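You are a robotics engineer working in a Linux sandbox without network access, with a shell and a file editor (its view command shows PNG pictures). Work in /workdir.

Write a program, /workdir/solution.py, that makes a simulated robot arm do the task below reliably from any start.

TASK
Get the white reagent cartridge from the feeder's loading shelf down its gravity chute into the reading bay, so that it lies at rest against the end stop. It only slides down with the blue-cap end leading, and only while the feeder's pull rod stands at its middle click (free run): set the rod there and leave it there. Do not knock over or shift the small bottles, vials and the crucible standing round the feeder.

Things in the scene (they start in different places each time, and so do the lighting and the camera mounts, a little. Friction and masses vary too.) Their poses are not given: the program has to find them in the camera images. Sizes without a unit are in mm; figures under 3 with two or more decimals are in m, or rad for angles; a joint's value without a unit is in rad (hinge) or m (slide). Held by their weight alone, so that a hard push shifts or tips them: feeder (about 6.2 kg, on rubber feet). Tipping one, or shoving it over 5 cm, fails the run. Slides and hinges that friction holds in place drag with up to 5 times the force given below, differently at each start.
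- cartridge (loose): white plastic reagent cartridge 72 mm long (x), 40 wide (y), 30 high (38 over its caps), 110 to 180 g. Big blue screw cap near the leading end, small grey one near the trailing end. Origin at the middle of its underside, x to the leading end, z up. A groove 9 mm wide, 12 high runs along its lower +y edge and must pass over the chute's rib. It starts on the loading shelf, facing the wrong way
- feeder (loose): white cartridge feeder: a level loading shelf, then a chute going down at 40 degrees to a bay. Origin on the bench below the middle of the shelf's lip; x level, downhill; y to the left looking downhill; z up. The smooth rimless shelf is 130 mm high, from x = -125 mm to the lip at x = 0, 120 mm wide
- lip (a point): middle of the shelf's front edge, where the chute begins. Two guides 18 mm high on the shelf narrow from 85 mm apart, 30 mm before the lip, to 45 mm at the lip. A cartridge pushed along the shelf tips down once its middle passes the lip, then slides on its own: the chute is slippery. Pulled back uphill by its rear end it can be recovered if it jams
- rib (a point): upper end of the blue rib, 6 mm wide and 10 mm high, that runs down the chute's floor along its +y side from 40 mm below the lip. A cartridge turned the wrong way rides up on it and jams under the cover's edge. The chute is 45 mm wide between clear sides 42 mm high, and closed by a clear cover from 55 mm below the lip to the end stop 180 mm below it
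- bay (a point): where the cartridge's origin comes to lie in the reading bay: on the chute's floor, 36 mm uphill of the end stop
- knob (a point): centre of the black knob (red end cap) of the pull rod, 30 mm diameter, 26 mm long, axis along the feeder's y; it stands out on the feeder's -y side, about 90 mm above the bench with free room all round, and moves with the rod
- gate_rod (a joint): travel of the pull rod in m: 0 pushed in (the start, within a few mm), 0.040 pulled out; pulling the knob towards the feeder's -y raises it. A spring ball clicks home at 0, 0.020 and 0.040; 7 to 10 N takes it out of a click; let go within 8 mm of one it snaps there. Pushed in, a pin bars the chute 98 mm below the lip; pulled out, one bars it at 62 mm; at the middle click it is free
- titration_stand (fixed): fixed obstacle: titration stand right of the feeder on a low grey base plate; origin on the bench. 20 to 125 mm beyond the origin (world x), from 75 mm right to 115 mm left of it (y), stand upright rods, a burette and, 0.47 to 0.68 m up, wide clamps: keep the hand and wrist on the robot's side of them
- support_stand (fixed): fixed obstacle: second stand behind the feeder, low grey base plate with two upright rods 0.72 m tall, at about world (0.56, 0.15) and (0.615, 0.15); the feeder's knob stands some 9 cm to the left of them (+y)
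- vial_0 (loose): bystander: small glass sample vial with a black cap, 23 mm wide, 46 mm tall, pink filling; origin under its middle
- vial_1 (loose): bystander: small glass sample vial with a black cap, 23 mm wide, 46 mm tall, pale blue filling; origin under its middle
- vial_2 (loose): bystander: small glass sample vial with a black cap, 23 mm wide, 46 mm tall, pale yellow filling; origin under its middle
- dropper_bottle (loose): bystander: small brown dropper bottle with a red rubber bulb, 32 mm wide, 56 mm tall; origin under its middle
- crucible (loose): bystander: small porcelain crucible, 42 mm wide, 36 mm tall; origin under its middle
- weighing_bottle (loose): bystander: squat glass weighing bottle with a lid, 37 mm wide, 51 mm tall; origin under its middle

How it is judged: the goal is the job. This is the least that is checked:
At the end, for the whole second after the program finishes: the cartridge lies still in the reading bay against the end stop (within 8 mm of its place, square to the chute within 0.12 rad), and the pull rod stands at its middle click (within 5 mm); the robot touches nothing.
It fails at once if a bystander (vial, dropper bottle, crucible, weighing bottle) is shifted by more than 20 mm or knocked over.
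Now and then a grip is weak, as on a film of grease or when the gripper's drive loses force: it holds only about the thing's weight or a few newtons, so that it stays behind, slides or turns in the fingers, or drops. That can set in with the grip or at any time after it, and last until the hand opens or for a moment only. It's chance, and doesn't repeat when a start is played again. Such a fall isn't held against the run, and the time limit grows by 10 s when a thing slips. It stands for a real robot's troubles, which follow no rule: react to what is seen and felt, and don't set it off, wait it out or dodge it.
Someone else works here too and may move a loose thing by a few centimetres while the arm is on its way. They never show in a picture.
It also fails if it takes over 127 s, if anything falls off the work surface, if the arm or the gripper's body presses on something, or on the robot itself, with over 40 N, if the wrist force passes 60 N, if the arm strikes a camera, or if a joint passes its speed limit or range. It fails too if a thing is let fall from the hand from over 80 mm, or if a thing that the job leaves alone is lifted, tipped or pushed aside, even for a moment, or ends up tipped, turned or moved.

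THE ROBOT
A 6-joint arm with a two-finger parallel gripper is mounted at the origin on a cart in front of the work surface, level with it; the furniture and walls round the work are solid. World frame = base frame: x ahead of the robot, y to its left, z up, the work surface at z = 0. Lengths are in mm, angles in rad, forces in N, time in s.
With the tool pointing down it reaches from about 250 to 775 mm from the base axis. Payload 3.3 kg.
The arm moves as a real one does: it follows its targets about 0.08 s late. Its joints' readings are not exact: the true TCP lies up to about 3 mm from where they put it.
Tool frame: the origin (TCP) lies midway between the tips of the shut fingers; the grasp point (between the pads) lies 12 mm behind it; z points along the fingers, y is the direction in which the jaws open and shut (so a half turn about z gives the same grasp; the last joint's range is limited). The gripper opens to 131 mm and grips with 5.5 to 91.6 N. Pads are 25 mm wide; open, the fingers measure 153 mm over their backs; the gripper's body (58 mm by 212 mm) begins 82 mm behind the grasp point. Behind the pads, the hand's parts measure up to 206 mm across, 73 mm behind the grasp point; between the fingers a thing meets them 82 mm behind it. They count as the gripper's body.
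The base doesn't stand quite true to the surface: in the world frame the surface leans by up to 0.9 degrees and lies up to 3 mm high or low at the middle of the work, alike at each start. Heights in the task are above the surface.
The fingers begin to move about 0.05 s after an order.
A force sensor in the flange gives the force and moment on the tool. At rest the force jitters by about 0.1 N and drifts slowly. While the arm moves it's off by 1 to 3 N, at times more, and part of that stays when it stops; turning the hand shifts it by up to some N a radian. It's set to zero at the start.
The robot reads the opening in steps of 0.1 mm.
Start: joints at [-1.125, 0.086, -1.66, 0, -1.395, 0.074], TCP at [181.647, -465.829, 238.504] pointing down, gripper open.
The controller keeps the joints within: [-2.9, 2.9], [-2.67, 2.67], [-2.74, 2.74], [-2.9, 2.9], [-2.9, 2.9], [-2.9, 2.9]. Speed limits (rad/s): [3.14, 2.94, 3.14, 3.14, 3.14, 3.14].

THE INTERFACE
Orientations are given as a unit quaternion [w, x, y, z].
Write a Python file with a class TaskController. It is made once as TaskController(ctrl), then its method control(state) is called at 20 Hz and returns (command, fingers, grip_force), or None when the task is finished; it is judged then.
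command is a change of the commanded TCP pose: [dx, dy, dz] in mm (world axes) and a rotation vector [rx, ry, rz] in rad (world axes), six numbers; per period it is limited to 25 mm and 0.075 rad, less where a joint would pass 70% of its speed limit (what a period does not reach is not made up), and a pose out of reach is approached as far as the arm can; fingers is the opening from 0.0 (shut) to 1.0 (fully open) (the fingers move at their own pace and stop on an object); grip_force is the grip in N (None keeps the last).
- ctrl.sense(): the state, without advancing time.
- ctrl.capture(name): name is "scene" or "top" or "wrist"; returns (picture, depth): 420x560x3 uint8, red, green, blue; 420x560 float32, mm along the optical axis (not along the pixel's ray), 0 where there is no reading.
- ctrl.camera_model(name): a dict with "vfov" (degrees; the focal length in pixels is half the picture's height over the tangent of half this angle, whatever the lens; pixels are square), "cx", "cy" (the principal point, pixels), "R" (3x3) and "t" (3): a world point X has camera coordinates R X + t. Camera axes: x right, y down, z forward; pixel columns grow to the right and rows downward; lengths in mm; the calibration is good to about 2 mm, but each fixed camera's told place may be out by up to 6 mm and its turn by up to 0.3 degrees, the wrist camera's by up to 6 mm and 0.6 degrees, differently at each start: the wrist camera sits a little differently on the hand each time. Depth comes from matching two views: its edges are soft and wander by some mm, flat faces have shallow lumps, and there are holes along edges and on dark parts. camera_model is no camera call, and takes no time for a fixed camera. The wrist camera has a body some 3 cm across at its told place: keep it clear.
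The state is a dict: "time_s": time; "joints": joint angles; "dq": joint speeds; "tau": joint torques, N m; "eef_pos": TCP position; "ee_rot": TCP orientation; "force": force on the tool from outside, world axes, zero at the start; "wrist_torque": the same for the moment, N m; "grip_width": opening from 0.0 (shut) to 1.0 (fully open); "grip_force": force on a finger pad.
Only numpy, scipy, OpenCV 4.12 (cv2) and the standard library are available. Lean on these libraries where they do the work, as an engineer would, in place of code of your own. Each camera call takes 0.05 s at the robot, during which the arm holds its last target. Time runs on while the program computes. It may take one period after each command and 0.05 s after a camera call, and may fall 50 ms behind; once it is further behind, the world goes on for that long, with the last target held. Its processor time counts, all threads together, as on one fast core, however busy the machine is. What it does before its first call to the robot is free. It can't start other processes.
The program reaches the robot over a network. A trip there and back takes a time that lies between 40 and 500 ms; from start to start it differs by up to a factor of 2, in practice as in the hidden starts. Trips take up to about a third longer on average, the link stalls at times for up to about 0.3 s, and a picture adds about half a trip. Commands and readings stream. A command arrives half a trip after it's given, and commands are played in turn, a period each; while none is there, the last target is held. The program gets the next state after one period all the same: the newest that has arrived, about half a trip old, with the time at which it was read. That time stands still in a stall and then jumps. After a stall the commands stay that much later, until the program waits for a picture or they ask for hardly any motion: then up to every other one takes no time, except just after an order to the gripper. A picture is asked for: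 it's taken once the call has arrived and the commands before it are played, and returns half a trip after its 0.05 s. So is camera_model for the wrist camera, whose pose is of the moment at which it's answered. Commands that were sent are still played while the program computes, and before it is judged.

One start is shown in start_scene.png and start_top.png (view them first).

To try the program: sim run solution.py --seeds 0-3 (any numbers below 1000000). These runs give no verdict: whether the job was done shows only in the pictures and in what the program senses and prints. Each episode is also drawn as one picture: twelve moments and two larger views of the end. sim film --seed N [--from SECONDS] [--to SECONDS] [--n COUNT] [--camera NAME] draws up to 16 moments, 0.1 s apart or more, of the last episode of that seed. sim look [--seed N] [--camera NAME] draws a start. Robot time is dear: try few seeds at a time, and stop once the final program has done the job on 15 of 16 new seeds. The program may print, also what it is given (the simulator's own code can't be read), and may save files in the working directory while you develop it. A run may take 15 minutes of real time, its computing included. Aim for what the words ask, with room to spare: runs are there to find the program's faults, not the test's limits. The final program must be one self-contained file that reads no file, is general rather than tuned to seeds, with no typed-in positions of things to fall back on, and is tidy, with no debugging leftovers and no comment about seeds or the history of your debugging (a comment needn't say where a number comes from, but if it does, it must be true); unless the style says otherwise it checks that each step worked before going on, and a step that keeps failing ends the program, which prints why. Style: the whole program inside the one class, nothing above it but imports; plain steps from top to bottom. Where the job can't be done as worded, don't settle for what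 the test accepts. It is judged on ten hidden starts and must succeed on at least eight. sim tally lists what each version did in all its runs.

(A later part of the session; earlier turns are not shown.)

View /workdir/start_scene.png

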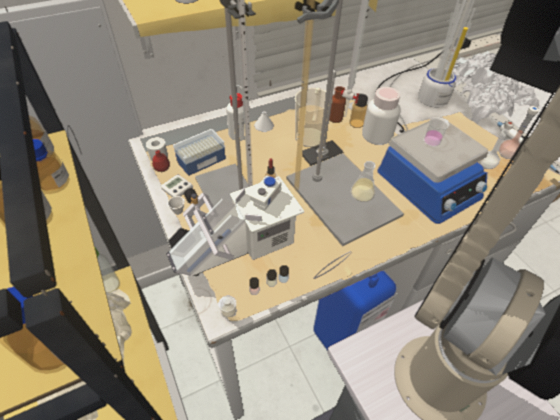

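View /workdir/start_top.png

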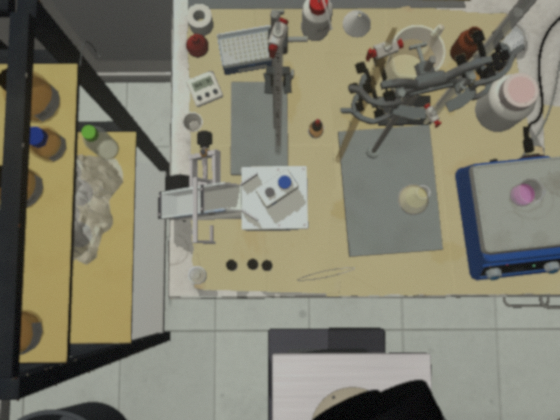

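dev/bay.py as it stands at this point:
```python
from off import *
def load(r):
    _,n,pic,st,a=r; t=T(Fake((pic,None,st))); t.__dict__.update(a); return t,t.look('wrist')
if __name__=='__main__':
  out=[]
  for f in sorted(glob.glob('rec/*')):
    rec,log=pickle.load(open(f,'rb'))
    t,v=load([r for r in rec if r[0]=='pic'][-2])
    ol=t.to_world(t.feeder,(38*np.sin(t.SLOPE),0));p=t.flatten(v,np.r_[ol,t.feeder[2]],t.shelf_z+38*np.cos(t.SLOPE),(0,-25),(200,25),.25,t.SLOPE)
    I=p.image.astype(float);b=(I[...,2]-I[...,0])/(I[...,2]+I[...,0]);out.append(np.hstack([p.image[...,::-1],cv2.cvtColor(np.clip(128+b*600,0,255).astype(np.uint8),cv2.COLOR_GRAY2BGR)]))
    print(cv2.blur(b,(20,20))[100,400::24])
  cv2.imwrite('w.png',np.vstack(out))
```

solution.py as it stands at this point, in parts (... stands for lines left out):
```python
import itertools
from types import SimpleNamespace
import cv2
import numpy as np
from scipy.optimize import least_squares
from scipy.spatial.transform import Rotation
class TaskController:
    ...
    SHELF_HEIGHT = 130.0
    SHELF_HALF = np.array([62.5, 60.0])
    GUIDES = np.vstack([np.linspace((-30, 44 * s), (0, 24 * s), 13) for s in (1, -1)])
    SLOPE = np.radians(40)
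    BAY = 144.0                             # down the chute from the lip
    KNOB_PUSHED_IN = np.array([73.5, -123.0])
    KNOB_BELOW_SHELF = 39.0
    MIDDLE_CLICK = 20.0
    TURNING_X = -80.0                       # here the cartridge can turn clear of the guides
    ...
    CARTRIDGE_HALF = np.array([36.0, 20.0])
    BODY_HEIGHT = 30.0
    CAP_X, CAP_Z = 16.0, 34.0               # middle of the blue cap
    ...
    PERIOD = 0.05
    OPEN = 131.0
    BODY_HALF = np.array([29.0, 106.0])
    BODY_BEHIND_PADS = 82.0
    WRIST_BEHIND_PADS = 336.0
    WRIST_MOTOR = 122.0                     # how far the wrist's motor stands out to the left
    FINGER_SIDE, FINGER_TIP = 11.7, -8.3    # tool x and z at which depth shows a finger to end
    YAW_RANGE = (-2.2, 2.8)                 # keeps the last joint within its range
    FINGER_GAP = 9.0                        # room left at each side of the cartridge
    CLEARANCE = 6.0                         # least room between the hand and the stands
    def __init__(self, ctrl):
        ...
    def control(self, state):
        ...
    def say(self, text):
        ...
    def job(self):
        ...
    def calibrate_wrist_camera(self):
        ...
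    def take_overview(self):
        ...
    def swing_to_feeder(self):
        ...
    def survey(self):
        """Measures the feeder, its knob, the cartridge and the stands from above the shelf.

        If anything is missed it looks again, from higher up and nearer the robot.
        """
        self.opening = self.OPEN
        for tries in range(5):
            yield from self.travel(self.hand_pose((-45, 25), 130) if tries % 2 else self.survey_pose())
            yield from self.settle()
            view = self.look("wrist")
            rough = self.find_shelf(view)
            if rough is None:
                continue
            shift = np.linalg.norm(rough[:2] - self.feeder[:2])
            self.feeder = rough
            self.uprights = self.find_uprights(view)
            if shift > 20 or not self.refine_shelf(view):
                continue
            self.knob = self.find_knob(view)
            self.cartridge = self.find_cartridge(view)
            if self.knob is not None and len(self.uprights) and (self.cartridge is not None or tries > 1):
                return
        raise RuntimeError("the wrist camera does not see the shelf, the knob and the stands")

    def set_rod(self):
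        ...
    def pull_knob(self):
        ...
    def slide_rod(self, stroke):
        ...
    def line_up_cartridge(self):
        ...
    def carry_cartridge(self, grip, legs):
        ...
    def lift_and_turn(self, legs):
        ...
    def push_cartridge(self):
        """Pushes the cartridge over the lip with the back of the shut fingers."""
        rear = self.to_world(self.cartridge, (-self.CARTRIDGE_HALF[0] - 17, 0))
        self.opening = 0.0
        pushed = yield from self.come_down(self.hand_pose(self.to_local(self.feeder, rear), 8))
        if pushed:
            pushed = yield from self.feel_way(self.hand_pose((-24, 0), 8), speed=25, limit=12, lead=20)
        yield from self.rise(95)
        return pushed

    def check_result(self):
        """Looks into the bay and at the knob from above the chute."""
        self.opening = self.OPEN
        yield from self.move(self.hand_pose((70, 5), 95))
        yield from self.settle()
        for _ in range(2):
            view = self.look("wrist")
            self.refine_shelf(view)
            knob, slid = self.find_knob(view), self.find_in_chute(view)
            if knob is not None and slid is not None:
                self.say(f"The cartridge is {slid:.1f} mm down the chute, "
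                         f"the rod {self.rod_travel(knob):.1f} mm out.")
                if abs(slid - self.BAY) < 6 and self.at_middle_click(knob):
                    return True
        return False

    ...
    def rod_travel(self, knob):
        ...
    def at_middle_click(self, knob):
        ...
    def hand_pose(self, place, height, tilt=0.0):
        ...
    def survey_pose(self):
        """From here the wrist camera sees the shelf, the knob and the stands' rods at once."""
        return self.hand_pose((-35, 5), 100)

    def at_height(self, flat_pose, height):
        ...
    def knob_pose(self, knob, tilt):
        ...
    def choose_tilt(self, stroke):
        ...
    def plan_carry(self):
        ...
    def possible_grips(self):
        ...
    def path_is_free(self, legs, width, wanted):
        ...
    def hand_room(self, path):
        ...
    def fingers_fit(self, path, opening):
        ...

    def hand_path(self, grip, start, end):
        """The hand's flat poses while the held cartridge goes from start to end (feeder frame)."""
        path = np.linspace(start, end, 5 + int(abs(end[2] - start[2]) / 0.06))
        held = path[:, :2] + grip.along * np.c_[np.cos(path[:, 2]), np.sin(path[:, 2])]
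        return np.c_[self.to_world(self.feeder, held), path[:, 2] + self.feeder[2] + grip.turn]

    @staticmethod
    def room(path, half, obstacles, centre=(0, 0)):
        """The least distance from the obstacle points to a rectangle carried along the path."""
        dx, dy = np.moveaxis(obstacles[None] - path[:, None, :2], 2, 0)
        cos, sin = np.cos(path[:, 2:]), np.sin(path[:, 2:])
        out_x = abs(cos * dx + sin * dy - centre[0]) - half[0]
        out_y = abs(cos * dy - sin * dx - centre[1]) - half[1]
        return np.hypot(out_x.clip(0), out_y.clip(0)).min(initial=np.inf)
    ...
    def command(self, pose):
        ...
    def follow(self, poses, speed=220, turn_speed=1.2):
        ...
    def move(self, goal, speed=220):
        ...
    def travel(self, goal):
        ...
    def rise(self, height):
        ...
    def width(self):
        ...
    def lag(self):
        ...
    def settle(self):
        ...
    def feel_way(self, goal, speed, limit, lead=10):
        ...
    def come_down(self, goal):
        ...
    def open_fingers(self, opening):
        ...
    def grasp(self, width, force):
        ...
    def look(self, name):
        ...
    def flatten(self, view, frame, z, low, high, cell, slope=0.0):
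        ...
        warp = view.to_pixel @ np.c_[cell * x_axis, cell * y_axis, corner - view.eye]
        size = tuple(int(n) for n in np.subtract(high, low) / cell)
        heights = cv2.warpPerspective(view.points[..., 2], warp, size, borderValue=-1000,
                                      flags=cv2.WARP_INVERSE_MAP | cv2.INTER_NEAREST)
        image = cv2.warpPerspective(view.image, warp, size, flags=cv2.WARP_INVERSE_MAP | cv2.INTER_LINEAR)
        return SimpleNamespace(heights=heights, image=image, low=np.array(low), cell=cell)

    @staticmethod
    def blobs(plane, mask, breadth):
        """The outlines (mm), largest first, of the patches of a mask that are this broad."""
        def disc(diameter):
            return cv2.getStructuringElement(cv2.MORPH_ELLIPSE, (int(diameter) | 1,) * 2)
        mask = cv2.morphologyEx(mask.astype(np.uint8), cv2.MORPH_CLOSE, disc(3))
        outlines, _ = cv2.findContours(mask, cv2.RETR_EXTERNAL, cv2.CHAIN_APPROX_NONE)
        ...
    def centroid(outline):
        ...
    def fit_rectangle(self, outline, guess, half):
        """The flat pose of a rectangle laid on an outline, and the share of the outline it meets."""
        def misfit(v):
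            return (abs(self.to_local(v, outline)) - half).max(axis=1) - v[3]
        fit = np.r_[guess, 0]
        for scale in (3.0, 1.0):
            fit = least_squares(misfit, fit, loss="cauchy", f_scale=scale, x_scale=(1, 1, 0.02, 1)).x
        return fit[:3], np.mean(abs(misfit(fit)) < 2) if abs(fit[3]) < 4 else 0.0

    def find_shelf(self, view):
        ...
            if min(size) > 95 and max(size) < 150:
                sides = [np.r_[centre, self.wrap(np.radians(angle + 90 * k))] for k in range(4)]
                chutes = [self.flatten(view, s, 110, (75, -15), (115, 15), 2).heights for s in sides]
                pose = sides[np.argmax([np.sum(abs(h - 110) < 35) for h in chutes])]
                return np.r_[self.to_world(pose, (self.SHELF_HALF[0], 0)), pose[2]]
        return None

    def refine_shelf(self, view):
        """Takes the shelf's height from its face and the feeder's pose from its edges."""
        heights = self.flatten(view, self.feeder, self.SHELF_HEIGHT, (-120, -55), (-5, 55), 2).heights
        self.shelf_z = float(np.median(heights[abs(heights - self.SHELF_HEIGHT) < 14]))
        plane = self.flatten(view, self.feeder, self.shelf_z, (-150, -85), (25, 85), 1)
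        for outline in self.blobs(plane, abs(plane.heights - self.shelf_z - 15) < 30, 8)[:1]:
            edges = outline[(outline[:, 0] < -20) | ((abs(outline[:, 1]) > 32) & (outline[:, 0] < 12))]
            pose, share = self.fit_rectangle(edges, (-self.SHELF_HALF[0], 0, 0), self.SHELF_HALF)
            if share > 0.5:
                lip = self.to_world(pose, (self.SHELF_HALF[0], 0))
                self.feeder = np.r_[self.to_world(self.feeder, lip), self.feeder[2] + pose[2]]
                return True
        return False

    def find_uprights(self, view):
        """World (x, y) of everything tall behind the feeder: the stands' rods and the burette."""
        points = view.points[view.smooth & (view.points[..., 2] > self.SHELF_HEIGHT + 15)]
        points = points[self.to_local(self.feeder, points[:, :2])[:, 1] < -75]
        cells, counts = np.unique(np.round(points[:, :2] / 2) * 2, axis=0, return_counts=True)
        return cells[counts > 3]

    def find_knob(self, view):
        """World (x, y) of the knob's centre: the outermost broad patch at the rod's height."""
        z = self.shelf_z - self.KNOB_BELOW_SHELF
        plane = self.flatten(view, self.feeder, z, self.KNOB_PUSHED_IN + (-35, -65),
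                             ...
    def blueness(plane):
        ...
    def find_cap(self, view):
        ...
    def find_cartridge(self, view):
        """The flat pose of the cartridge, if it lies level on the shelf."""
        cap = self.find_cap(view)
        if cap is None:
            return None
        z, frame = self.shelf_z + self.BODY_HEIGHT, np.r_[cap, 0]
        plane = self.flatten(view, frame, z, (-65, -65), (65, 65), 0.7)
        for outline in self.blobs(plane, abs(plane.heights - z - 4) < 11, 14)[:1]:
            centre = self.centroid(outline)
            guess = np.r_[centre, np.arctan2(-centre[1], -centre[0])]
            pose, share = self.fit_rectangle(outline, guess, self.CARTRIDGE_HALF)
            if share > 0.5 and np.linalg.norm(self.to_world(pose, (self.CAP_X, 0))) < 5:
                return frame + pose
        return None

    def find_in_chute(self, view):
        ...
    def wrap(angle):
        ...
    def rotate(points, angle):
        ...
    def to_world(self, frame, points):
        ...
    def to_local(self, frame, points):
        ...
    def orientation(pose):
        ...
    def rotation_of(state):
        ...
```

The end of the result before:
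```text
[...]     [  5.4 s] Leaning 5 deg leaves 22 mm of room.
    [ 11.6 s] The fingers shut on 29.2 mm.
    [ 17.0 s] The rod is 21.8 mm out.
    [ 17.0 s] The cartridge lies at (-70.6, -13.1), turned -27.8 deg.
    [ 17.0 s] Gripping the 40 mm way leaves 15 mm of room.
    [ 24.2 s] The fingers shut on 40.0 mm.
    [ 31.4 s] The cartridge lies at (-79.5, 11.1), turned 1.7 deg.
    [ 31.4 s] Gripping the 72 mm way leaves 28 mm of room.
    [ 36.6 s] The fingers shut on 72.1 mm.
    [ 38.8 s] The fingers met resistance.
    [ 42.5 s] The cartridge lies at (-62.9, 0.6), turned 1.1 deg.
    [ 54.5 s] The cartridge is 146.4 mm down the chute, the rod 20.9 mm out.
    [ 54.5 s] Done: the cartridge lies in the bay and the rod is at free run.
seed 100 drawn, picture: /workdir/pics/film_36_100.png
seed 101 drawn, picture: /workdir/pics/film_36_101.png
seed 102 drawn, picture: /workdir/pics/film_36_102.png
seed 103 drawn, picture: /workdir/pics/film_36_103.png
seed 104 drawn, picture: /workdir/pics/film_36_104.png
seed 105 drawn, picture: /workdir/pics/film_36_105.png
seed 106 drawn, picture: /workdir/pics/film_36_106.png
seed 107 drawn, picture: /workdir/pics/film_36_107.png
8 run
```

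```bash
cd /workdir; sim film --seed 105 --from 0 --to 9 --n 6 --camera top; sim film --seed 102 --from 0 --to 7.5 --n 6 --camera top; cat solution.py > dev/dbg3.py; cat >> dev/dbg3.py <<'E'

_B = TaskController
class TaskController(_B):
    def job(s):
        s.calibrate_wrist_camera(); s.take_overview(); print('top',s.feeder)
        yield from s.swing_to_feeder()
        yield from s.survey()
    def find_shelf(s,v):
        r=super().find_shelf(v);print('rough',r);return r
    def refine_shelf(s,v):
        r=super().refine_shelf(v);print('fine',r,s.feeder,s.shelf_z);return r
    def find_knob(s,v):
        r=super().find_knob(v);print('knob',r);return r
    def find_cartridge(s,v):
        r=super().find_cartridge(v);print('cart',r,s.find_cap(v));return r
E
sim run dev/dbg3.py --seeds 102,105
```

```text
picture: /workdir/pics/part_2_105.png
picture: /workdir/pics/part_3_102.png
seed 102: ran (9.27 s)
  peaks (forces smoothed over 0.04 s; joint_speed as a share of its limit): {'wrist_N': 1.65, 'joint_speed': 0.35}
  printed:
    [  0.8 s] The wrist camera is out by [2.8 0.5 6.9] mm.
    rough [451.25       194.99996948   1.57079633]
    top [451.25       194.99996948   1.57079633]
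    rough [446.25       191.25         1.57079633]
    fine False [446.25       191.25         1.57079633] 129.72708129882812
    rough [442.5        187.5          1.57079633]
    fine True [441.28427812 181.21803492   1.5835021 ] 128.6643524169922
    knob [564.79590671 256.1425451 ]
    cart [452.61266581 113.9470393   -0.74496973] [464.75007533 101.45119083]
seed 105: ran (11.17 s, 0.05 s of it while the program computed)
  peaks (forces smoothed over 0.04 s; joint_speed as a share of its limit): {'wrist_N': 1.78, 'joint_speed': 0.37}
  printed:
    [  1.0 s] The wrist camera is out by [ 1.6  6.4 -0.2] mm.
    rough [438.5072241  228.786293     1.37340083]
    top [438.5072241  228.786293     1.37340083]
    rough [417.5        221.25         1.57079633]
    rough [423.92943279 219.29378241   1.47112766]
    fine True [423.27838604 213.20255981   1.47253831] 130.4527587890625
    knob [553.0734856  274.26828356]
    cart [423.37535597 135.89487088  -0.78381087] [435.25803486 122.87939763]
seed 102 drawn, picture: /workdir/pics/film_38_102.png
seed 105 drawn, picture: /workdir/pics/film_38_105.png
2 run
```

```bash
cd /workdir; cat > dev/pert.py <<'E'
from bay import *
rng=np.random.default_rng(0);ok=bad=no=0;t0=time.time()
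for f in sorted(glob.glob('rec/*')):
    rec,log=pickle.load(open(f,'rb'))
    for r in [r for r in rec if r[0]=='pic'][2:]:
        if r[4]['pose'][2]<226: continue
        t,v=load(r);t.feeder=t.find_shelf(v);t.refine_shelf(v);t.refine_shelf(v);F=t.feeder.copy()
        for i in range(30):
            t.feeder=F+rng.uniform(-1,1,3)*[14,14,.18]
            if not t.refine_shelf(v): no+=1
            elif (abs(t.feeder-F)<[1.2,1.2,.012]).all(): ok+=1
            else: bad+=1
print(ok,bad,no,(time.time()-t0)/(ok+bad+no))
E
(cd dev; python3 pert.py); python3 - <<'E'
s=open('solution.py').read()
def rep(a,b):
    global s
    assert a in s,a
    s=s.replace(a,b)
def block(a,b,t):
    global s
    s=s[:s.index(a)]+t+s[s.index(b):]
block("    def refine_shelf","    def find_uprights",'''    def refine_shelf(self, view):
        """Takes the shelf's height from its face and the feeder's pose from its edges."""
        feeder = self.feeder
        heights = self.flatten(view, feeder, self.SHELF_HEIGHT, (-120, -55), (-5, 55), 2).heights
        heights = heights[abs(heights - self.SHELF_HEIGHT) < 14]
        if heights.size < 300:
            return False
        z = float(np.median(heights))
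        for _ in range(3):
            plane = self.flatten(view, feeder, z, (-160, -95), (25, 95), 1)
            outline = self.blobs(plane, abs(plane.heights - z - 15) < 30, 8)[0]
            edges = outline[(outline[:, 0] < -20) | ((abs(outline[:, 1]) > 36) & (outline[:, 0] < 12))]
            pose, share = self.fit_rectangle(edges, (-self.SHELF_HALF[0], 0, 0), self.SHELF_HALF)
            lip = self.to_world(pose, (self.SHELF_HALF[0], 0))
            feeder = np.r_[self.to_world(feeder, lip), feeder[2] + pose[2]]
        if share > 0.5:
            self.feeder, self.shelf_z = feeder, z
        return share > 0.5

''')
rep("for scale in (3.0, 1.0):","for scale in (10.0, 3.0, 1.0):")
rep("if shift > 20 or","if shift > 30 or")
open('solution.py','w').write(s)
E
cd dev; python3 pert.py; python3 -c "
from bay import *
for f in sorted(glob.glob('rec/*')):
    rec,log=pickle.load(open(f,'rb'))
    for r in [r for r in rec if r[0]=='pic'][2:]:
        t,v=load(r)
        if r[4]['pose'][2]>215: print(t.refine_shelf(v),t.feeder,t.find_cartridge(v),t.find_in_chute(v))
"
```

```text
210 0 0 0.021649935131981258
210 0 0 0.0642028706414359
True [441.92 209.95   1.51] [441.97 132.42  -1.1 ] None
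True [441.39 209.35   1.52] [441.72 132.28  -1.09] None
True [441.44 209.4    1.52] [425.69 132.12   1.52] None
True [441.19 209.06   1.52] [438.07 145.82   1.51] None
True [440.78 209.24   1.51] None 146.14801633371368
True [446.65 180.39   1.49] [452.81 109.2    0.71] None
True [446.45 180.07   1.5 ] [452.4  109.25   0.7 ] None
True [446.5  179.88   1.5 ] [440.75 100.4    1.49] None
True [445.95 180.77   1.5 ] None 145.0727697446735
```

```bash
cd /workdir; (cat solution.py; sed -n '/^_B = /,$p' dev/dbg3.py) > dev/dbg4.py; sim run dev/dbg4.py --seeds 102
```

```text
seed 102: ran (9.32 s, 0.06 s of it while the program computed)
  peaks (forces smoothed over 0.04 s; joint_speed as a share of its limit): {'wrist_N': 1.65, 'joint_speed': 0.35}
  printed:
    [  0.8 s] The wrist camera is out by [2.8 0.5 6.9] mm.
    rough [451.25       194.99996948   1.57079633]
    top [451.25       194.99996948   1.57079633]
    rough [446.25       191.25         1.57079633]
    fine False [446.25       191.25         1.57079633] 130.0
    rough [442.5        187.5          1.57079633]
    fine True [441.31539809 181.24747858   1.5816288 ] 128.65890502929688
    knob [564.87624128 255.90297034]
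    cart [452.67509987 113.91739594  -0.7457506 ] [464.74049203 101.51623968]
seed 102 drawn, picture: /workdir/pics/film_39_102.png
1 run
```

```bash
cd /workdir; (cat solution.py dev/hook.py; sed -n '/^_B = /,$p' dev/dbg3.py | sed 's/_B/_D/g') > dev/dbg4.py; mkdir -p dev/old; mv dev/rec/* dev/old; sim run dev/dbg4.py --seeds 102 | tail -3; cd dev; cat > d.py <<'E'
from bay import *
rec,log=pickle.load(open(glob.glob('rec/*')[0],'rb'))
out=[]
for r in [r for r in rec if r[0]=='pic'][2:]:
    t,v=load(r);F=np.array([441.3,181.2,1.58])
    p=t.flatten(v,F,129.5,(-160,-95),(25,95),1)
    o=t.blobs(p,abs(p.heights-129.5-15)<30,8)[0]
    H=cv2.applyColorMap(np.clip(np.nan_to_num(p.heights)*1.4,0,255).astype(np.uint8),cv2.COLORMAP_TURBO);I=p.image[...,::-1].copy()
    for q in (o-p.low).astype(int): I[q[1],q[0]]=(0,0,255)
    out.append(np.hstack([I,H]))
    e=o[(o[:,0]<-20)|((abs(o[:,1])>36)&(o[:,0]<12))];print(t.fit_rectangle(e,(-62.5,0,0),t.SHELF_HALF))
cv2.imwrite('w.png',cv2.resize(np.vstack(out),None,fx=3,fy=3))
E
python3 d.py
```

View /workdir/dev/w.png

```text
    cart [452.67509987 113.91739594  -0.7457506 ] [464.74049203 101.51623968]
seed 102 drawn, picture: /workdir/pics/film_40_102.png
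1 run
(array([-64.77,  -3.66,  -0.  ]), 0.0)
(array([-62.4 ,  -0.22,  -0.  ]), np.float64(1.0))
```

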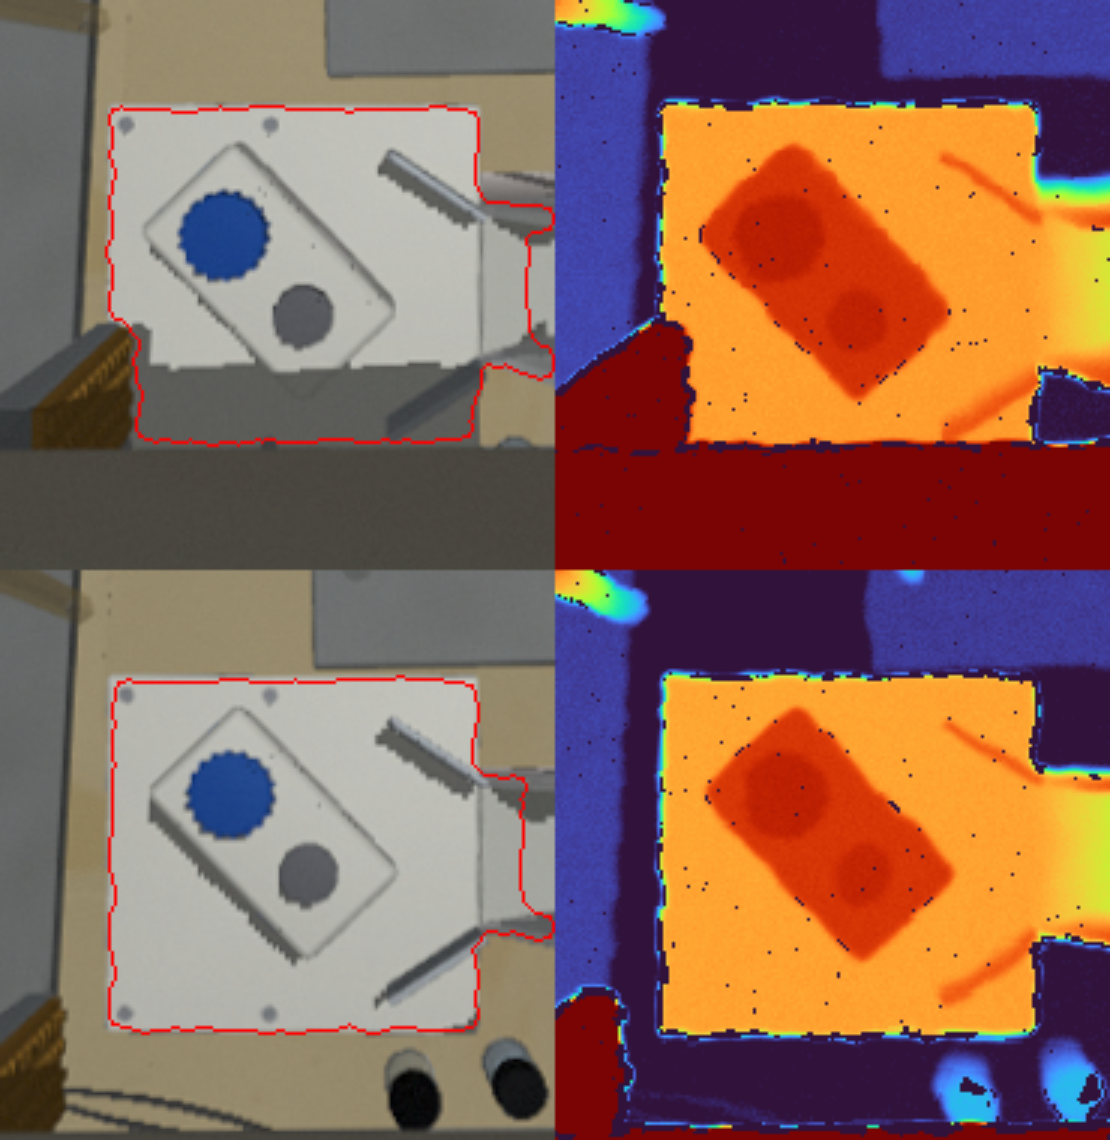

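```bash
cd /workdir; python3 - <<'E'
s=open('solution.py').read()
def rep(a,b):
    global s
    assert a in s,a
    s=s.replace(a,b)
rep("self.hand_pose((-35, 5), 100)","self.hand_pose((-42, 14), 110)")
rep("self.hand_pose((-45, 25), 130)","self.hand_pose((-48, 28), 135)")
rep("self.hand_pose((70, 5), 95)","self.hand_pose((70, 10), 100)")
rep("self.rise(95)","self.rise(100)")
rep("outline = self.blobs(plane, abs(plane.heights - z - 15) < 30, 8)[0]","outline = self.unhidden(plane, self.blobs(plane, abs(plane.heights - z - 15) < 30, 8)[0])")
rep("self.fit_rectangle(outline, guess, self.CARTRIDGE_HALF)","self.fit_rectangle(self.unhidden(plane, outline), guess, self.CARTRIDGE_HALF)")
rep('''    @staticmethod
    def centroid''','''    def unhidden(self, plane, outline):
        """The part of an outline that does not run along the hand, which hides the true edge."""
        hand = (plane.heights > self.SHELF_HEIGHT + 70).astype(np.uint8)
        hand = cv2.dilate(hand, np.ones((int(12 / plane.cell),) * 2))
        cols, rows = np.round((outline - plane.low) / plane.cell).astype(int).T
        return outline[hand[rows, cols] == 0]

    @staticmethod
    def centroid''')
open('solution.py','w').write(s)
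E
cd dev; python3 -c "
from bay import *
for f in sorted(glob.glob('rec/*')+glob.glob('old/*')):
    rec,log=pickle.load(open(f,'rb'))
    for r in [r for r in rec if r[0]=='pic'][2:]:
        t,v=load(r)
        if r[4]['pose'][2]>215: print(t.refine_shelf(v),t.feeder,t.find_cartridge(v),t.find_in_chute(v))
"; cd ..; awk 'length>110' solution.py; sim run solution.py --seeds 200-207
```

```text
True [442.09 209.67   1.51] [441.99 132.44  -1.09] None
True [441.92 209.18   1.51] [441.69 132.3   -1.09] None
True [441.86 209.28   1.52] [425.68 132.18   1.52] None
True [442.27 208.61   1.51] [438.04 145.84   1.51] None
True [439.12 210.53   1.52] None 144.17244524465312
True [446.62 180.29   1.49] [452.8  109.24   0.7 ] None
True [446.45 179.92   1.5 ] [452.48 109.31   0.7 ] None
True [446.45 179.83   1.5 ] [440.73 100.36   1.49] None
True [446.05 180.89   1.49] None 144.87125538267523
True [441.86 180.94   1.59] [453.21 114.65  -0.76] None
True [441.29 181.22   1.58] [452.69 113.92  -0.75] None
seed 200: ran (49.64 s, 0.14 s of it while the program computed)
  peaks (forces smoothed over 0.04 s; joint_speed as a share of its limit): {'wrist_N': 17.93, 'joint_speed': 0.37}
  printed:
    [  0.7 s] The wrist camera is out by [ 1.4 -0.4  3.8] mm.
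    [  5.6 s] The rod is 1.2 mm out.
    [  5.6 s] Leaning 9 deg leaves 22 mm of room.
    [ 12.3 s] The fingers shut on 29.2 mm.
    [ 18.4 s] The rod is 20.3 mm out.
    [ 18.4 s] The cartridge lies at (-69.1, 0.5), turned -105.8 deg.
    [ 18.4 s] Gripping the 72 mm way leaves 23 mm of room.
    [ 27.1 s] The fingers shut on 71.8 mm.
    [ 35.9 s] The cartridge lies at (-63.1, -2.3), turned 0.6 deg.
    [ 48.2 s] The cartridge is 147.3 mm down the chute, the rod 21.4 mm out.
    [ 48.2 s] Done: the cartridge lies in the bay and the rod is at free run.
seed 201: ran (51.78 s, 0.06 s of it while the program computed)
  peaks (forces smoothed over 0.04 s; joint_speed as a share of its limit): {'wrist_N': 16.17, 'joint_speed': 0.4}
  printed:
    [  0.9 s] The wrist camera is out by [-0.2  0.2  3.4] mm.
    [  6.1 s] The rod is 0.2 mm out.
    [  6.1 s] Leaning 16 deg leaves 22 mm of room.
    [ 13.2 s] The fingers shut on 29.2 mm.
    [ 19.7 s] The rod is 21.0 mm out.
    [ 19.7 s] The cartridge lies at (-67.9, -13.3), turned -95.5 deg.
    [ 19.7 s] Gripping the 40 mm way leaves 17 mm of room.
    [ 26.0 s] The fingers shut on 40.0 mm.
    [ 37.0 s] The cartridge lies at (-79.5, 0.7), turned 1.0 deg.
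    [ 50.3 s] The cartridge is 144.6 mm down the chute, the rod 20.6 mm out.
    [ 50.3 s] Done: the cartridge lies in the bay and the rod is at free run.
seed 202: ran (46.32 s)
  peaks (forces smoothed over 0.04 s; joint_speed as a share of its limit): {'wrist_N': 18.3, 'joint_speed': 0.36}
  printed:
    [  0.8 s] The wrist camera is out by [-4.1 -1.4  3.8] mm.
    [  5.7 s] The rod is 0.3 mm out.
    [  5.7 s] Leaning 7 deg leaves 22 mm of room.
    [ 12.4 s] The fingers shut on 29.2 mm.
    [ 18.6 s] The rod is 19.9 mm out.
    [ 18.6 s] The cartridge lies at (-73.2, -3.0), turned -46.1 deg.
    [ 18.6 s] Gripping the 72 mm way leaves 35 mm of room.
    [ 25.6 s] The fingers shut on 71.8 mm.
    [ 32.8 s] The cartridge lies at (-64.0, 0.2), turned 1.6 deg.
    [ 44.9 s] The cartridge is 145.0 mm down the chute, the rod 21.4 mm out.
    [ 44.9 s] Done: the cartridge lies in the bay and the rod is at free run.
seed 203: ran (56.62 s)
  peaks (forces smoothed over 0.04 s; joint_speed as a share of its limit): {'wrist_N': 15.8, 'joint_speed': 0.43}
  printed:
    [  1.2 s] The wrist camera is out by [-0.6  2.   6.4] mm.
    [  6.7 s] The rod is 0.4 mm out.
    [  6.7 s] Leaning 19 deg leaves 17 mm of room.
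    [ 15.1 s] The fingers shut on 29.2 mm.
    [ 22.1 s] The rod is 19.6 mm out.
    [ 22.1 s] The cartridge lies at (-71.5, -3.7), turned -51.1 deg.
    [ 22.1 s] Gripping the 40 mm way leaves 14 mm of room.
    [ 30.6 s] The fingers shut on 40.0 mm.
    [ 40.6 s] The cartridge lies at (-63.5, -0.7), turned -0.1 deg.
    [ 55.1 s] The cartridge is 144.9 mm down the chute, the rod 22.0 mm out.
    [ 55.1 s] Done: the cartridge lies in the bay and the rod is at free run.
seed 204: ran (46.98 s)
  peaks (forces smoothed over 0.04 s; joint_speed as a share of its limit): {'wrist_N': 17.78, 'joint_speed': 0.37}
  printed:
    [  0.7 s] The wrist camera is out by [-0.3 -0.5  2.4] mm.
    [  5.5 s] The rod is 0.4 mm out.
    [  5.5 s] Leaning 13 deg leaves 20 mm of room.
    [ 12.2 s] The fingers shut on 29.2 mm.
    [ 18.5 s] The rod is 20.0 mm out.
    [ 18.5 s] The cartridge lies at (-75.4, 2.3), turned -71.9 deg.
    [ 18.5 s] Gripping the 72 mm way leaves 25 mm of room.
    [ 25.9 s] The fingers shut on 71.8 mm.
    [ 33.6 s] The cartridge lies at (-63.5, -1.5), turned 1.7 deg.
    [ 45.5 s] The cartridge is 144.0 mm down the chute, the rod 20.2 mm out.
    [ 45.5 s] Done: the cartridge lies in the bay and the rod is at free run.
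seed 205: ran (49.26 s, 0.11 s of it while the program computed)
  peaks (forces smoothed over 0.04 s; joint_speed as a share of its limit): {'wrist_N': 17.17, 'joint_speed': 0.4}
  printed:
    [  0.7 s] The wrist camera is out by [ 4.8 -1.7 -0.2] mm.
    [  5.5 s] The rod is -0.0 mm out.
    [  5.5 s] Leaning 19 deg leaves 14 mm of room.
    [ 12.1 s] The fingers shut on 29.2 mm.
    [ 18.2 s] The rod is 21.4 mm out.
    [ 18.2 s] The cartridge lies at (-71.6, -11.5), turned -142.6 deg.
    [ 18.2 s] Gripping the 40 mm way leaves 14 mm of room.
    [ 25.4 s] The fingers shut on 39.9 mm.
    [ 35.9 s] The cartridge lies at (-63.6, 0.2), turned -0.1 deg.
    [ 47.8 s] The cartridge is 145.4 mm down the chute, the rod 20.5 mm out.
    [ 47.8 s] Done: the cartridge lies in the bay and the rod is at free run.
seed 206: ran (46.87 s, 0.05 s of it while the program computed)
  peaks (forces smoothed over 0.04 s; joint_speed as a share of its limit): {'wrist_N': 16.71, 'joint_speed': 0.39}
  printed:
    [  0.7 s] The wrist camera is out by [2.5 0.8 3.7] mm.
    [  5.5 s] The rod is -0.0 mm out.
    [  5.5 s] Leaning 16 deg leaves 18 mm of room.
    [ 12.2 s] The fingers shut on 29.2 mm.
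    [ 18.1 s] The rod is 20.7 mm out.
    [ 18.1 s] The cartridge lies at (-70.7, 10.9), turned -132.5 deg.
    [ 18.1 s] Gripping the 40 mm way leaves 32 mm of room.
    [ 23.9 s] The fingers shut on 40.1 mm.
    [ 33.7 s] The cartridge lies at (-63.6, -0.2), turned 0.1 deg.
    [ 45.4 s] The cartridge is 145.9 mm down the chute, the rod 19.5 mm out.
    [ 45.4 s] Done: the cartridge lies in the bay and the rod is at free run.
seed 207: ran (49.3 s)
  peaks (forces smoothed over 0.04 s; joint_speed as a share of its limit): {'wrist_N': 20.03, 'joint_speed': 0.38}
  printed:
    [  0.8 s] The wrist camera is out by [ 5.2 -2.4  0.9] mm.
    [  5.8 s] The rod is 1.7 mm out.
    [  5.8 s] Leaning 15 deg leaves 19 mm of room.
    [ 12.6 s] The fingers shut on 29.2 mm.
    [ 18.8 s] The rod is 19.3 mm out.
    [ 18.8 s] The cartridge lies at (-73.7, -8.8), turned -111.0 deg.
    [ 18.8 s] Gripping the 40 mm way leaves 21 mm of room.
    [ 25.4 s] The fingers shut on 39.9 mm.
    [ 35.5 s] The cartridge lies at (-62.3, -0.3), turned 0.5 deg.
    [ 47.8 s] The cartridge is 145.5 mm down the chute, the rod 20.9 mm out.
    [ 47.8 s] Done: the cartridge lies in the bay and the rod is at free run.
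seed 200 drawn, picture: /workdir/pics/film_48_200.png
seed 201 drawn, picture: /workdir/pics/film_48_201.png
seed 202 drawn, picture: /workdir/pics/film_48_202.png
seed 203 drawn, picture: /workdir/pics/film_48_203.png
seed 204 drawn, picture: /workdir/pics/film_48_204.png
seed 205 drawn, picture: /workdir/pics/film_48_205.png
seed 206 drawn, picture: /workdir/pics/film_48_206.png
seed 207 drawn, picture: /workdir/pics/film_48_207.png
8 run
```

```bash
cd /workdir; sim run solution.py --seeds 208-215 | grep -v "camera is out\|Leaning"; sim tally
```

```text
seed 208: ran (61.5 s, 0.06 s of it while the program computed)
  peaks (forces smoothed over 0.04 s; joint_speed as a share of its limit): {'wrist_N': 19.35, 'joint_speed': 0.37}
  printed:
    [  6.8 s] The rod is 1.5 mm out.
    [ 15.1 s] The fingers shut on 29.2 mm.
    [ 29.2 s] The rod is 20.5 mm out.
    [ 29.2 s] The cartridge lies at (-63.3, 7.8), turned -31.5 deg.
    [ 29.2 s] Gripping the 72 mm way leaves 23 mm of room.
    [ 37.8 s] The fingers shut on 71.8 mm.
    [ 45.5 s] The cartridge lies at (-64.2, -0.7), turned 0.3 deg.
    [ 60.0 s] The cartridge is 146.4 mm down the chute, the rod 21.3 mm out.
    [ 60.0 s] Done: the cartridge lies in the bay and the rod is at free run.
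seed 209: ran (45.65 s, 0.2 s of it while the program computed)
  peaks (forces smoothed over 0.04 s; joint_speed as a share of its limit): {'wrist_N': 16.94, 'joint_speed': 0.4}
  printed:
    [  5.5 s] The rod is 0.8 mm out.
    [ 12.2 s] The fingers shut on 29.2 mm.
    [ 18.4 s] The rod is 20.0 mm out.
    [ 18.4 s] The cartridge lies at (-75.9, 6.4), turned -62.5 deg.
    [ 18.4 s] Gripping the 40 mm way leaves 25 mm of room.
    [ 24.3 s] The fingers shut on 39.9 mm.
    [ 32.3 s] The cartridge lies at (-64.4, -0.5), turned 0.8 deg.
    [ 44.1 s] The cartridge is 144.5 mm down the chute, the rod 20.0 mm out.
    [ 44.1 s] Done: the cartridge lies in the bay and the rod is at free run.
seed 210: ran (43.7 s)
  peaks (forces smoothed over 0.04 s; joint_speed as a share of its limit): {'wrist_N': 19.43, 'joint_speed': 0.37}
  printed:
    [  5.3 s] The rod is 1.7 mm out.
    [ 11.5 s] The fingers shut on 29.2 mm.
    [ 17.1 s] The rod is 20.9 mm out.
    [ 17.1 s] The cartridge lies at (-77.6, -13.0), turned -49.8 deg.
    [ 17.1 s] Gripping the 72 mm way leaves 15 mm of room.
    [ 23.9 s] The fingers shut on 71.8 mm.
    [ 30.9 s] The cartridge lies at (-63.2, -1.3), turned 0.1 deg.
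    [ 42.2 s] The cartridge is 145.1 mm down the chute, the rod 19.9 mm out.
    [ 42.2 s] Done: the cartridge lies in the bay and the rod is at free run.
seed 211: ran (52.05 s)
  peaks (forces smoothed over 0.04 s; joint_speed as a share of its limit): {'wrist_N': 19.01, 'joint_speed': 0.38}
  printed:
    [  6.1 s] The rod is -0.6 mm out.
    [ 13.6 s] The fingers shut on 29.2 mm.
    [ 21.2 s] The rod is 20.9 mm out.
    [ 21.2 s] The cartridge lies at (-73.3, 13.3), turned -81.8 deg.
    [ 21.2 s] Gripping the 72 mm way leaves 24 mm of room.
    [ 29.5 s] The fingers shut on 71.8 mm.
    [ 37.6 s] The cartridge lies at (-63.9, 0.2), turned -0.7 deg.
    [ 50.5 s] The cartridge is 145.0 mm down the chute, the rod 21.5 mm out.
    [ 50.5 s] Done: the cartridge lies in the bay and the rod is at free run.
seed 212: ran (47.4 s, 0.06 s of it while the program computed)
  peaks (forces smoothed over 0.04 s; joint_speed as a share of its limit): {'wrist_N': 17.58, 'joint_speed': 0.4}
  printed:
    [  5.2 s] The rod is -1.5 mm out.
    [ 11.6 s] The fingers shut on 29.1 mm.
    [ 18.9 s] The rod is 19.2 mm out.
    [ 18.9 s] The cartridge lies at (-75.4, -11.5), turned -72.3 deg.
    [ 18.9 s] Gripping the 40 mm way leaves 14 mm of room.
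    [ 25.1 s] The fingers shut on 40.0 mm.
    [ 33.8 s] The cartridge lies at (-78.2, 0.7), turned -0.6 deg.
    [ 45.9 s] The cartridge is 144.8 mm down the chute, the rod 20.4 mm out.
    [ 45.9 s] Done: the cartridge lies in the bay and the rod is at free run.
seed 213: ran (47.98 s, 0.11 s of it while the program computed)
  peaks (forces smoothed over 0.04 s; joint_speed as a share of its limit): {'wrist_N': 20.48, 'joint_speed': 0.4}
  printed:
    [  5.5 s] The rod is 1.1 mm out.
    [ 12.0 s] The fingers shut on 29.2 mm.
    [ 17.9 s] The rod is 20.1 mm out.
    [ 17.9 s] The cartridge lies at (-71.6, 8.8), turned -144.2 deg.
    [ 17.9 s] Gripping the 40 mm way leaves 13 mm of room.
    [ 24.6 s] The fingers shut on 40.0 mm.
    [ 34.2 s] The cartridge lies at (-77.9, -0.3), turned -1.5 deg.
    [ 46.5 s] The cartridge is 145.2 mm down the chute, the rod 20.8 mm out.
    [ 46.5 s] Done: the cartridge lies in the bay and the rod is at free run.
seed 214: ran (57.2 s)
  peaks (forces smoothed over 0.04 s; joint_speed as a share of its limit): {'wrist_N': 24.82, 'joint_speed': 0.39}
  printed:
    [  6.5 s] The rod is -1.3 mm out.
    [ 14.6 s] The fingers shut on 29.2 mm.
    [ 22.4 s] The rod is 20.1 mm out.
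    [ 22.4 s] The cartridge lies at (-69.8, 8.6), turned -152.8 deg.
    [ 22.4 s] Gripping the 40 mm way leaves 21 mm of room.
    [ 30.6 s] The fingers shut on 39.9 mm.
    [ 36.1 s] The fingers met resistance.
    [ 41.6 s] The cartridge lies at (-65.2, -0.5), turned 0.2 deg.
    [ 55.7 s] The cartridge is 143.2 mm down the chute, the rod 21.4 mm out.
    [ 55.7 s] Done: the cartridge lies in the bay and the rod is at free run.
seed 215: ran (44.02 s, 0.06 s of it while the program computed)
  peaks (forces smoothed over 0.04 s; joint_speed as a share of its limit): {'wrist_N': 18.83, 'joint_speed': 0.4}
  printed:
    [  5.2 s] The rod is 0.1 mm out.
    [ 11.5 s] The fingers shut on 29.1 mm.
    [ 17.4 s] The rod is 20.4 mm out.
    [ 17.4 s] The cartridge lies at (-72.0, 5.1), turned -37.7 deg.
    [ 17.4 s] Gripping the 40 mm way leaves 21 mm of room.
    [ 23.7 s] The fingers shut on 39.9 mm.
    [ 31.1 s] The cartridge lies at (-63.4, 1.3), turned -0.2 deg.
    [ 42.6 s] The cartridge is 145.0 mm down the chute, the rod 20.7 mm out.
    [ 42.6 s] Done: the cartridge lies in the bay and the rod is at free run.
seed 208 drawn, picture: /workdir/pics/film_56_208.png
seed 209 drawn, picture: /workdir/pics/film_56_209.png
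seed 210 drawn, picture: /workdir/pics/film_56_210.png
seed 211 drawn, picture: /workdir/pics/film_56_211.png
seed 212 drawn, picture: /workdir/pics/film_56_212.png
seed 213 drawn, picture: /workdir/pics/film_56_213.png
seed 214 drawn, picture: /workdir/pics/film_56_214.png
seed 215 drawn, picture: /workdir/pics/film_56_215.png
8 run
versions 1-1: 4 runs
version 2, dev/probe2.py: 2 runs, on seeds 0-1; peak wrist force 2 N, highest fall 0 mm, largest shift of a thing to be left alone 0 mm
version 3, dev/probe2.py: 2 runs, on seeds 0-1; peak wrist force 11 N, highest fall 0 mm, largest shift of a thing to be left alone 0 mm
version 4, dev/dbg.py: 2 runs, on seeds 0-1; peak wrist force 20 N, highest fall 26 mm, largest shift of a thing to be left alone 0 mm
version 5, dev/dbg.py: 6 runs, on seeds 2-7; peak wrist force 19 N, highest fall 25 mm, largest shift of a thing to be left alone 0 mm
version 6, dev/dbg.py: 8 runs, on seeds 8-15; peak wrist force 20 N, highest fall 26 mm, largest shift of a thing to be left alone 0 mm
version 7, dev/dbg2.py: 2 runs, on seeds 10-11; peak wrist force 20 N, highest fall 27 mm, largest shift of a thing to be left alone 0 mm
version 8, dev/dbg.py: 2 runs, on seeds 5,10; peak wrist force 22 N, highest fall 27 mm, largest shift of a thing to be left alone 0 mm
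version 9, solution.py: 8 runs, on seeds 100-107; peak wrist force 22 N, highest fall 24 mm, largest shift of a thing to be left alone 0 mm
version 10, dev/dbg3.py: 2 runs, on seeds 102,105; peak wrist force 2 N, highest fall 0 mm, largest shift of a thing to be left alone 0 mm
version 11, dev/dbg4.py: 1 runs, on seeds 102; peak wrist force 2 N, highest fall 0 mm, largest shift of a thing to be left alone 0 mm
version 12, dev/dbg4.py: 1 runs, on seeds 102; peak wrist force 2 N, highest fall 0 mm, largest shift of a thing to be left alone 0 mm
version 13, solution.py as it stands: 16 runs, on seeds 200-215; peak wrist force 25 N, highest fall 27 mm, largest shift of a thing to be left alone 0 mm
```

```bash
cd /workdir; python3 -c "
import cv2,numpy as np
T=[cv2.imread('pics/film_%d_%d.png'%(48 if s<208 else 56,s))[675:995,150:590] for s in range(200,216)]
cv2.imwrite('dev/w.png',np.vstack([np.hstack(T[i:i+4]) for i in range(0,16,4)]))"; sim film --seed 208 --from 14.5 --to 29.5 --n 16 --camera wrist
```

View /workdir/dev/w.png

View /workdir/pics/part_4_208.png

```text
picture: /workdir/pics/part_4_208.png
```

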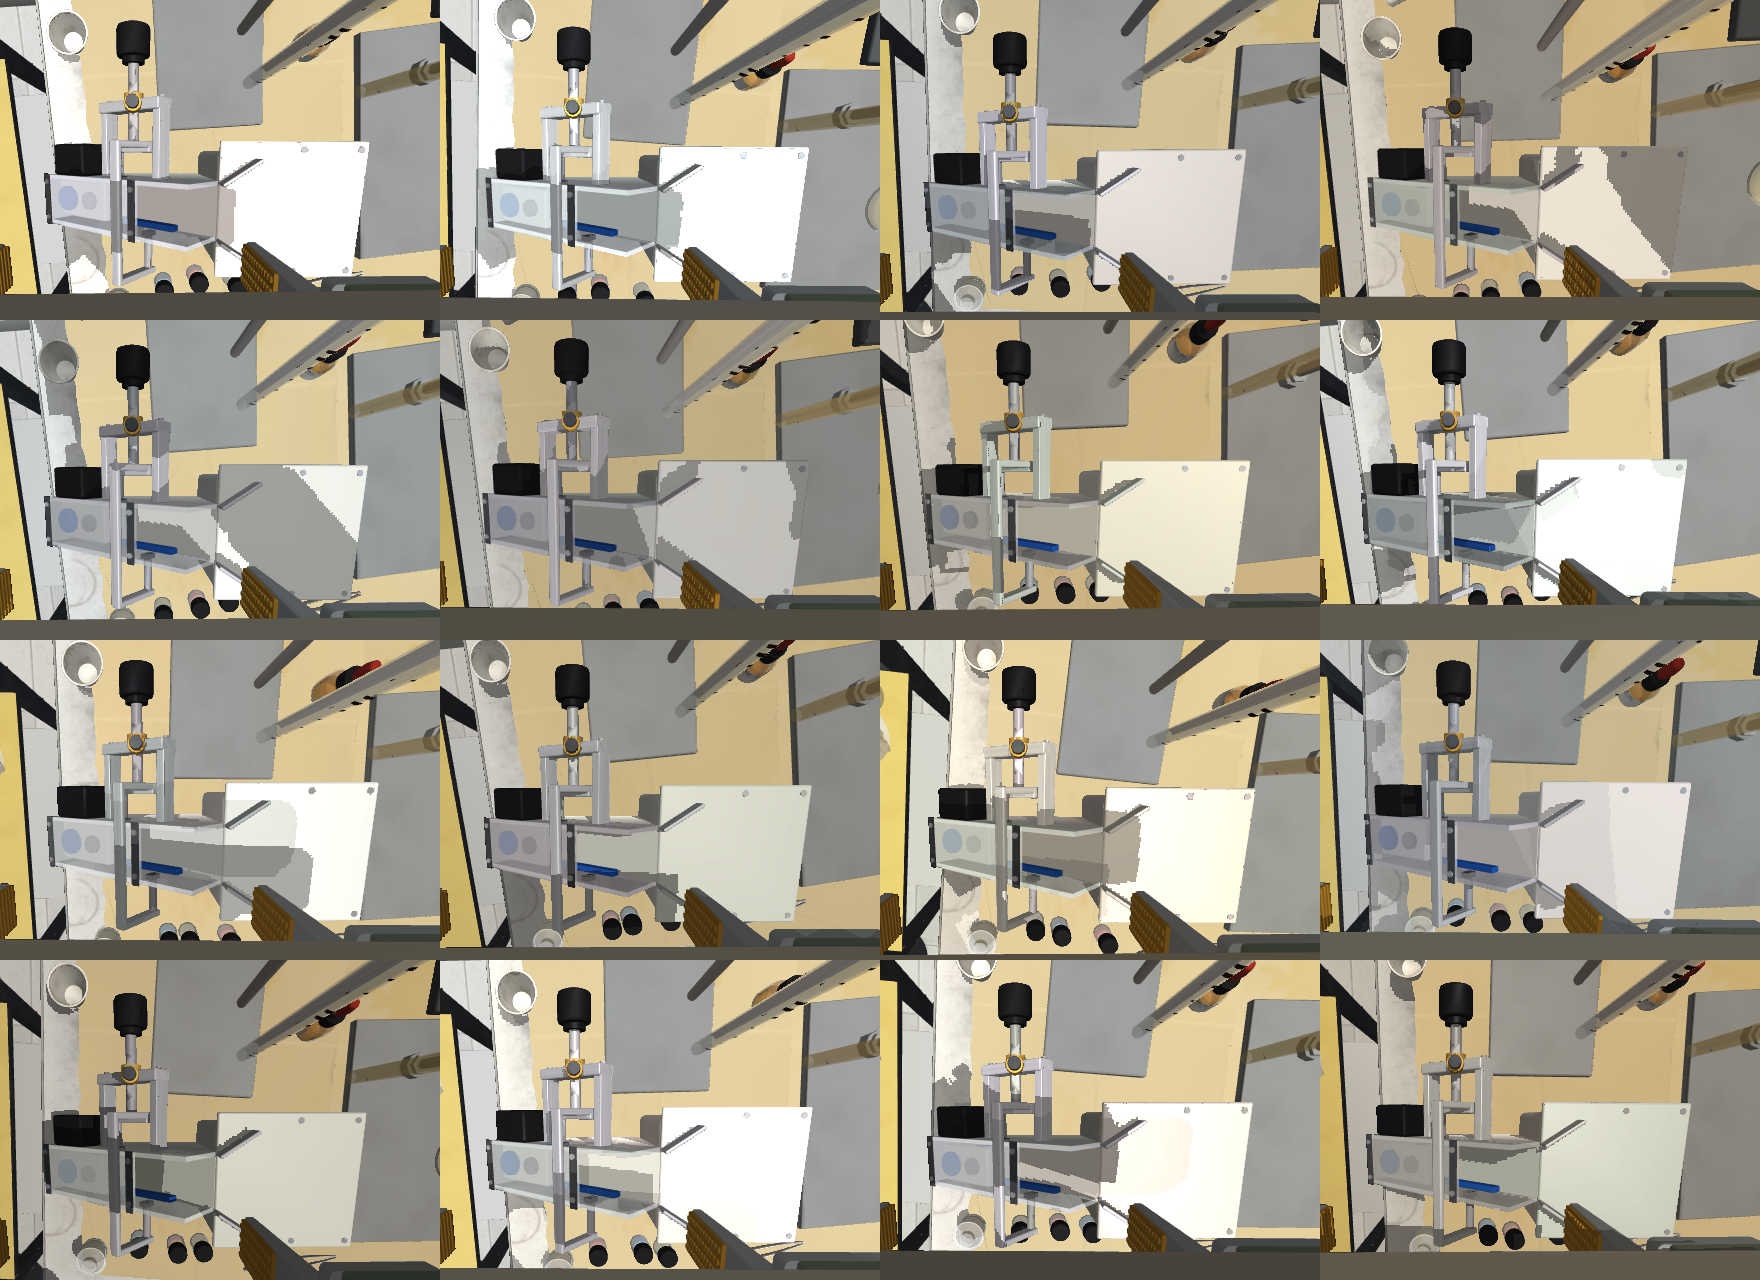

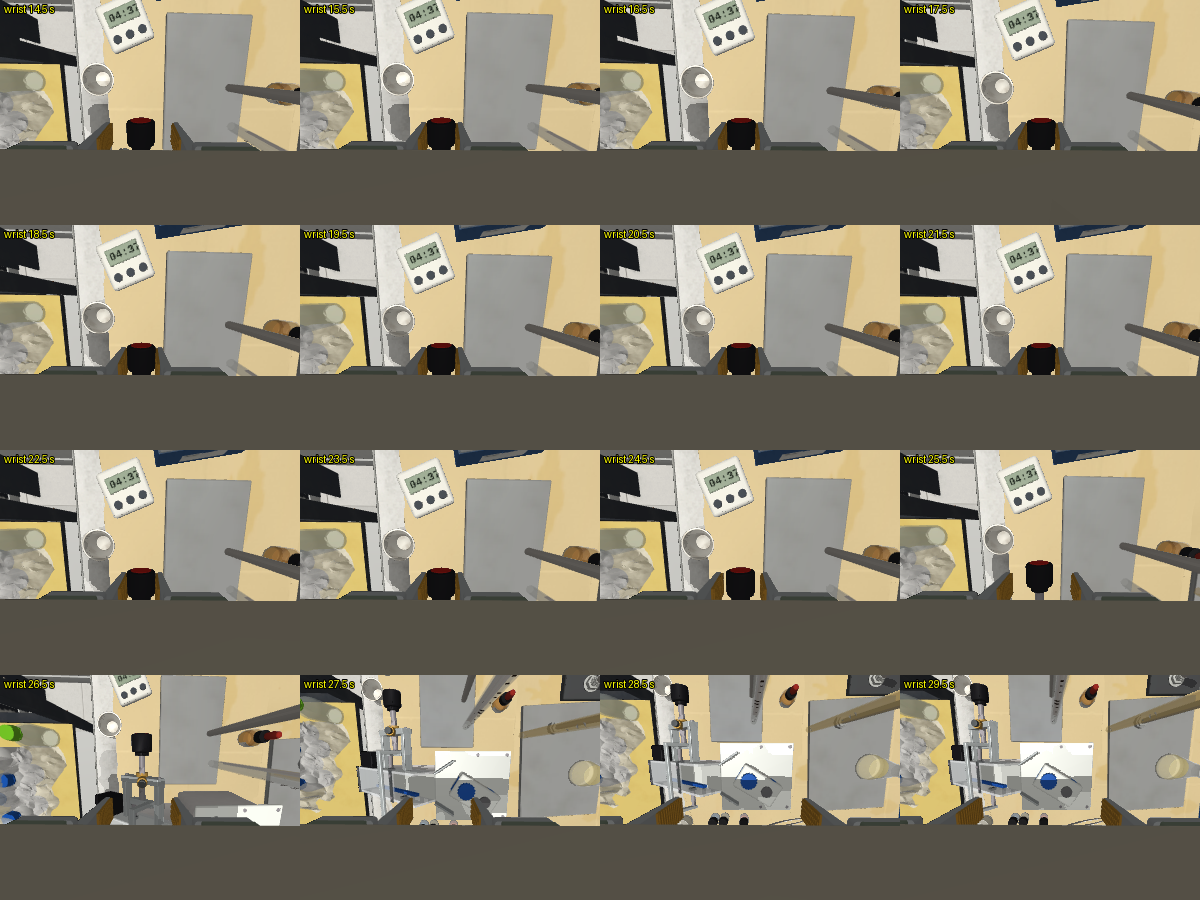

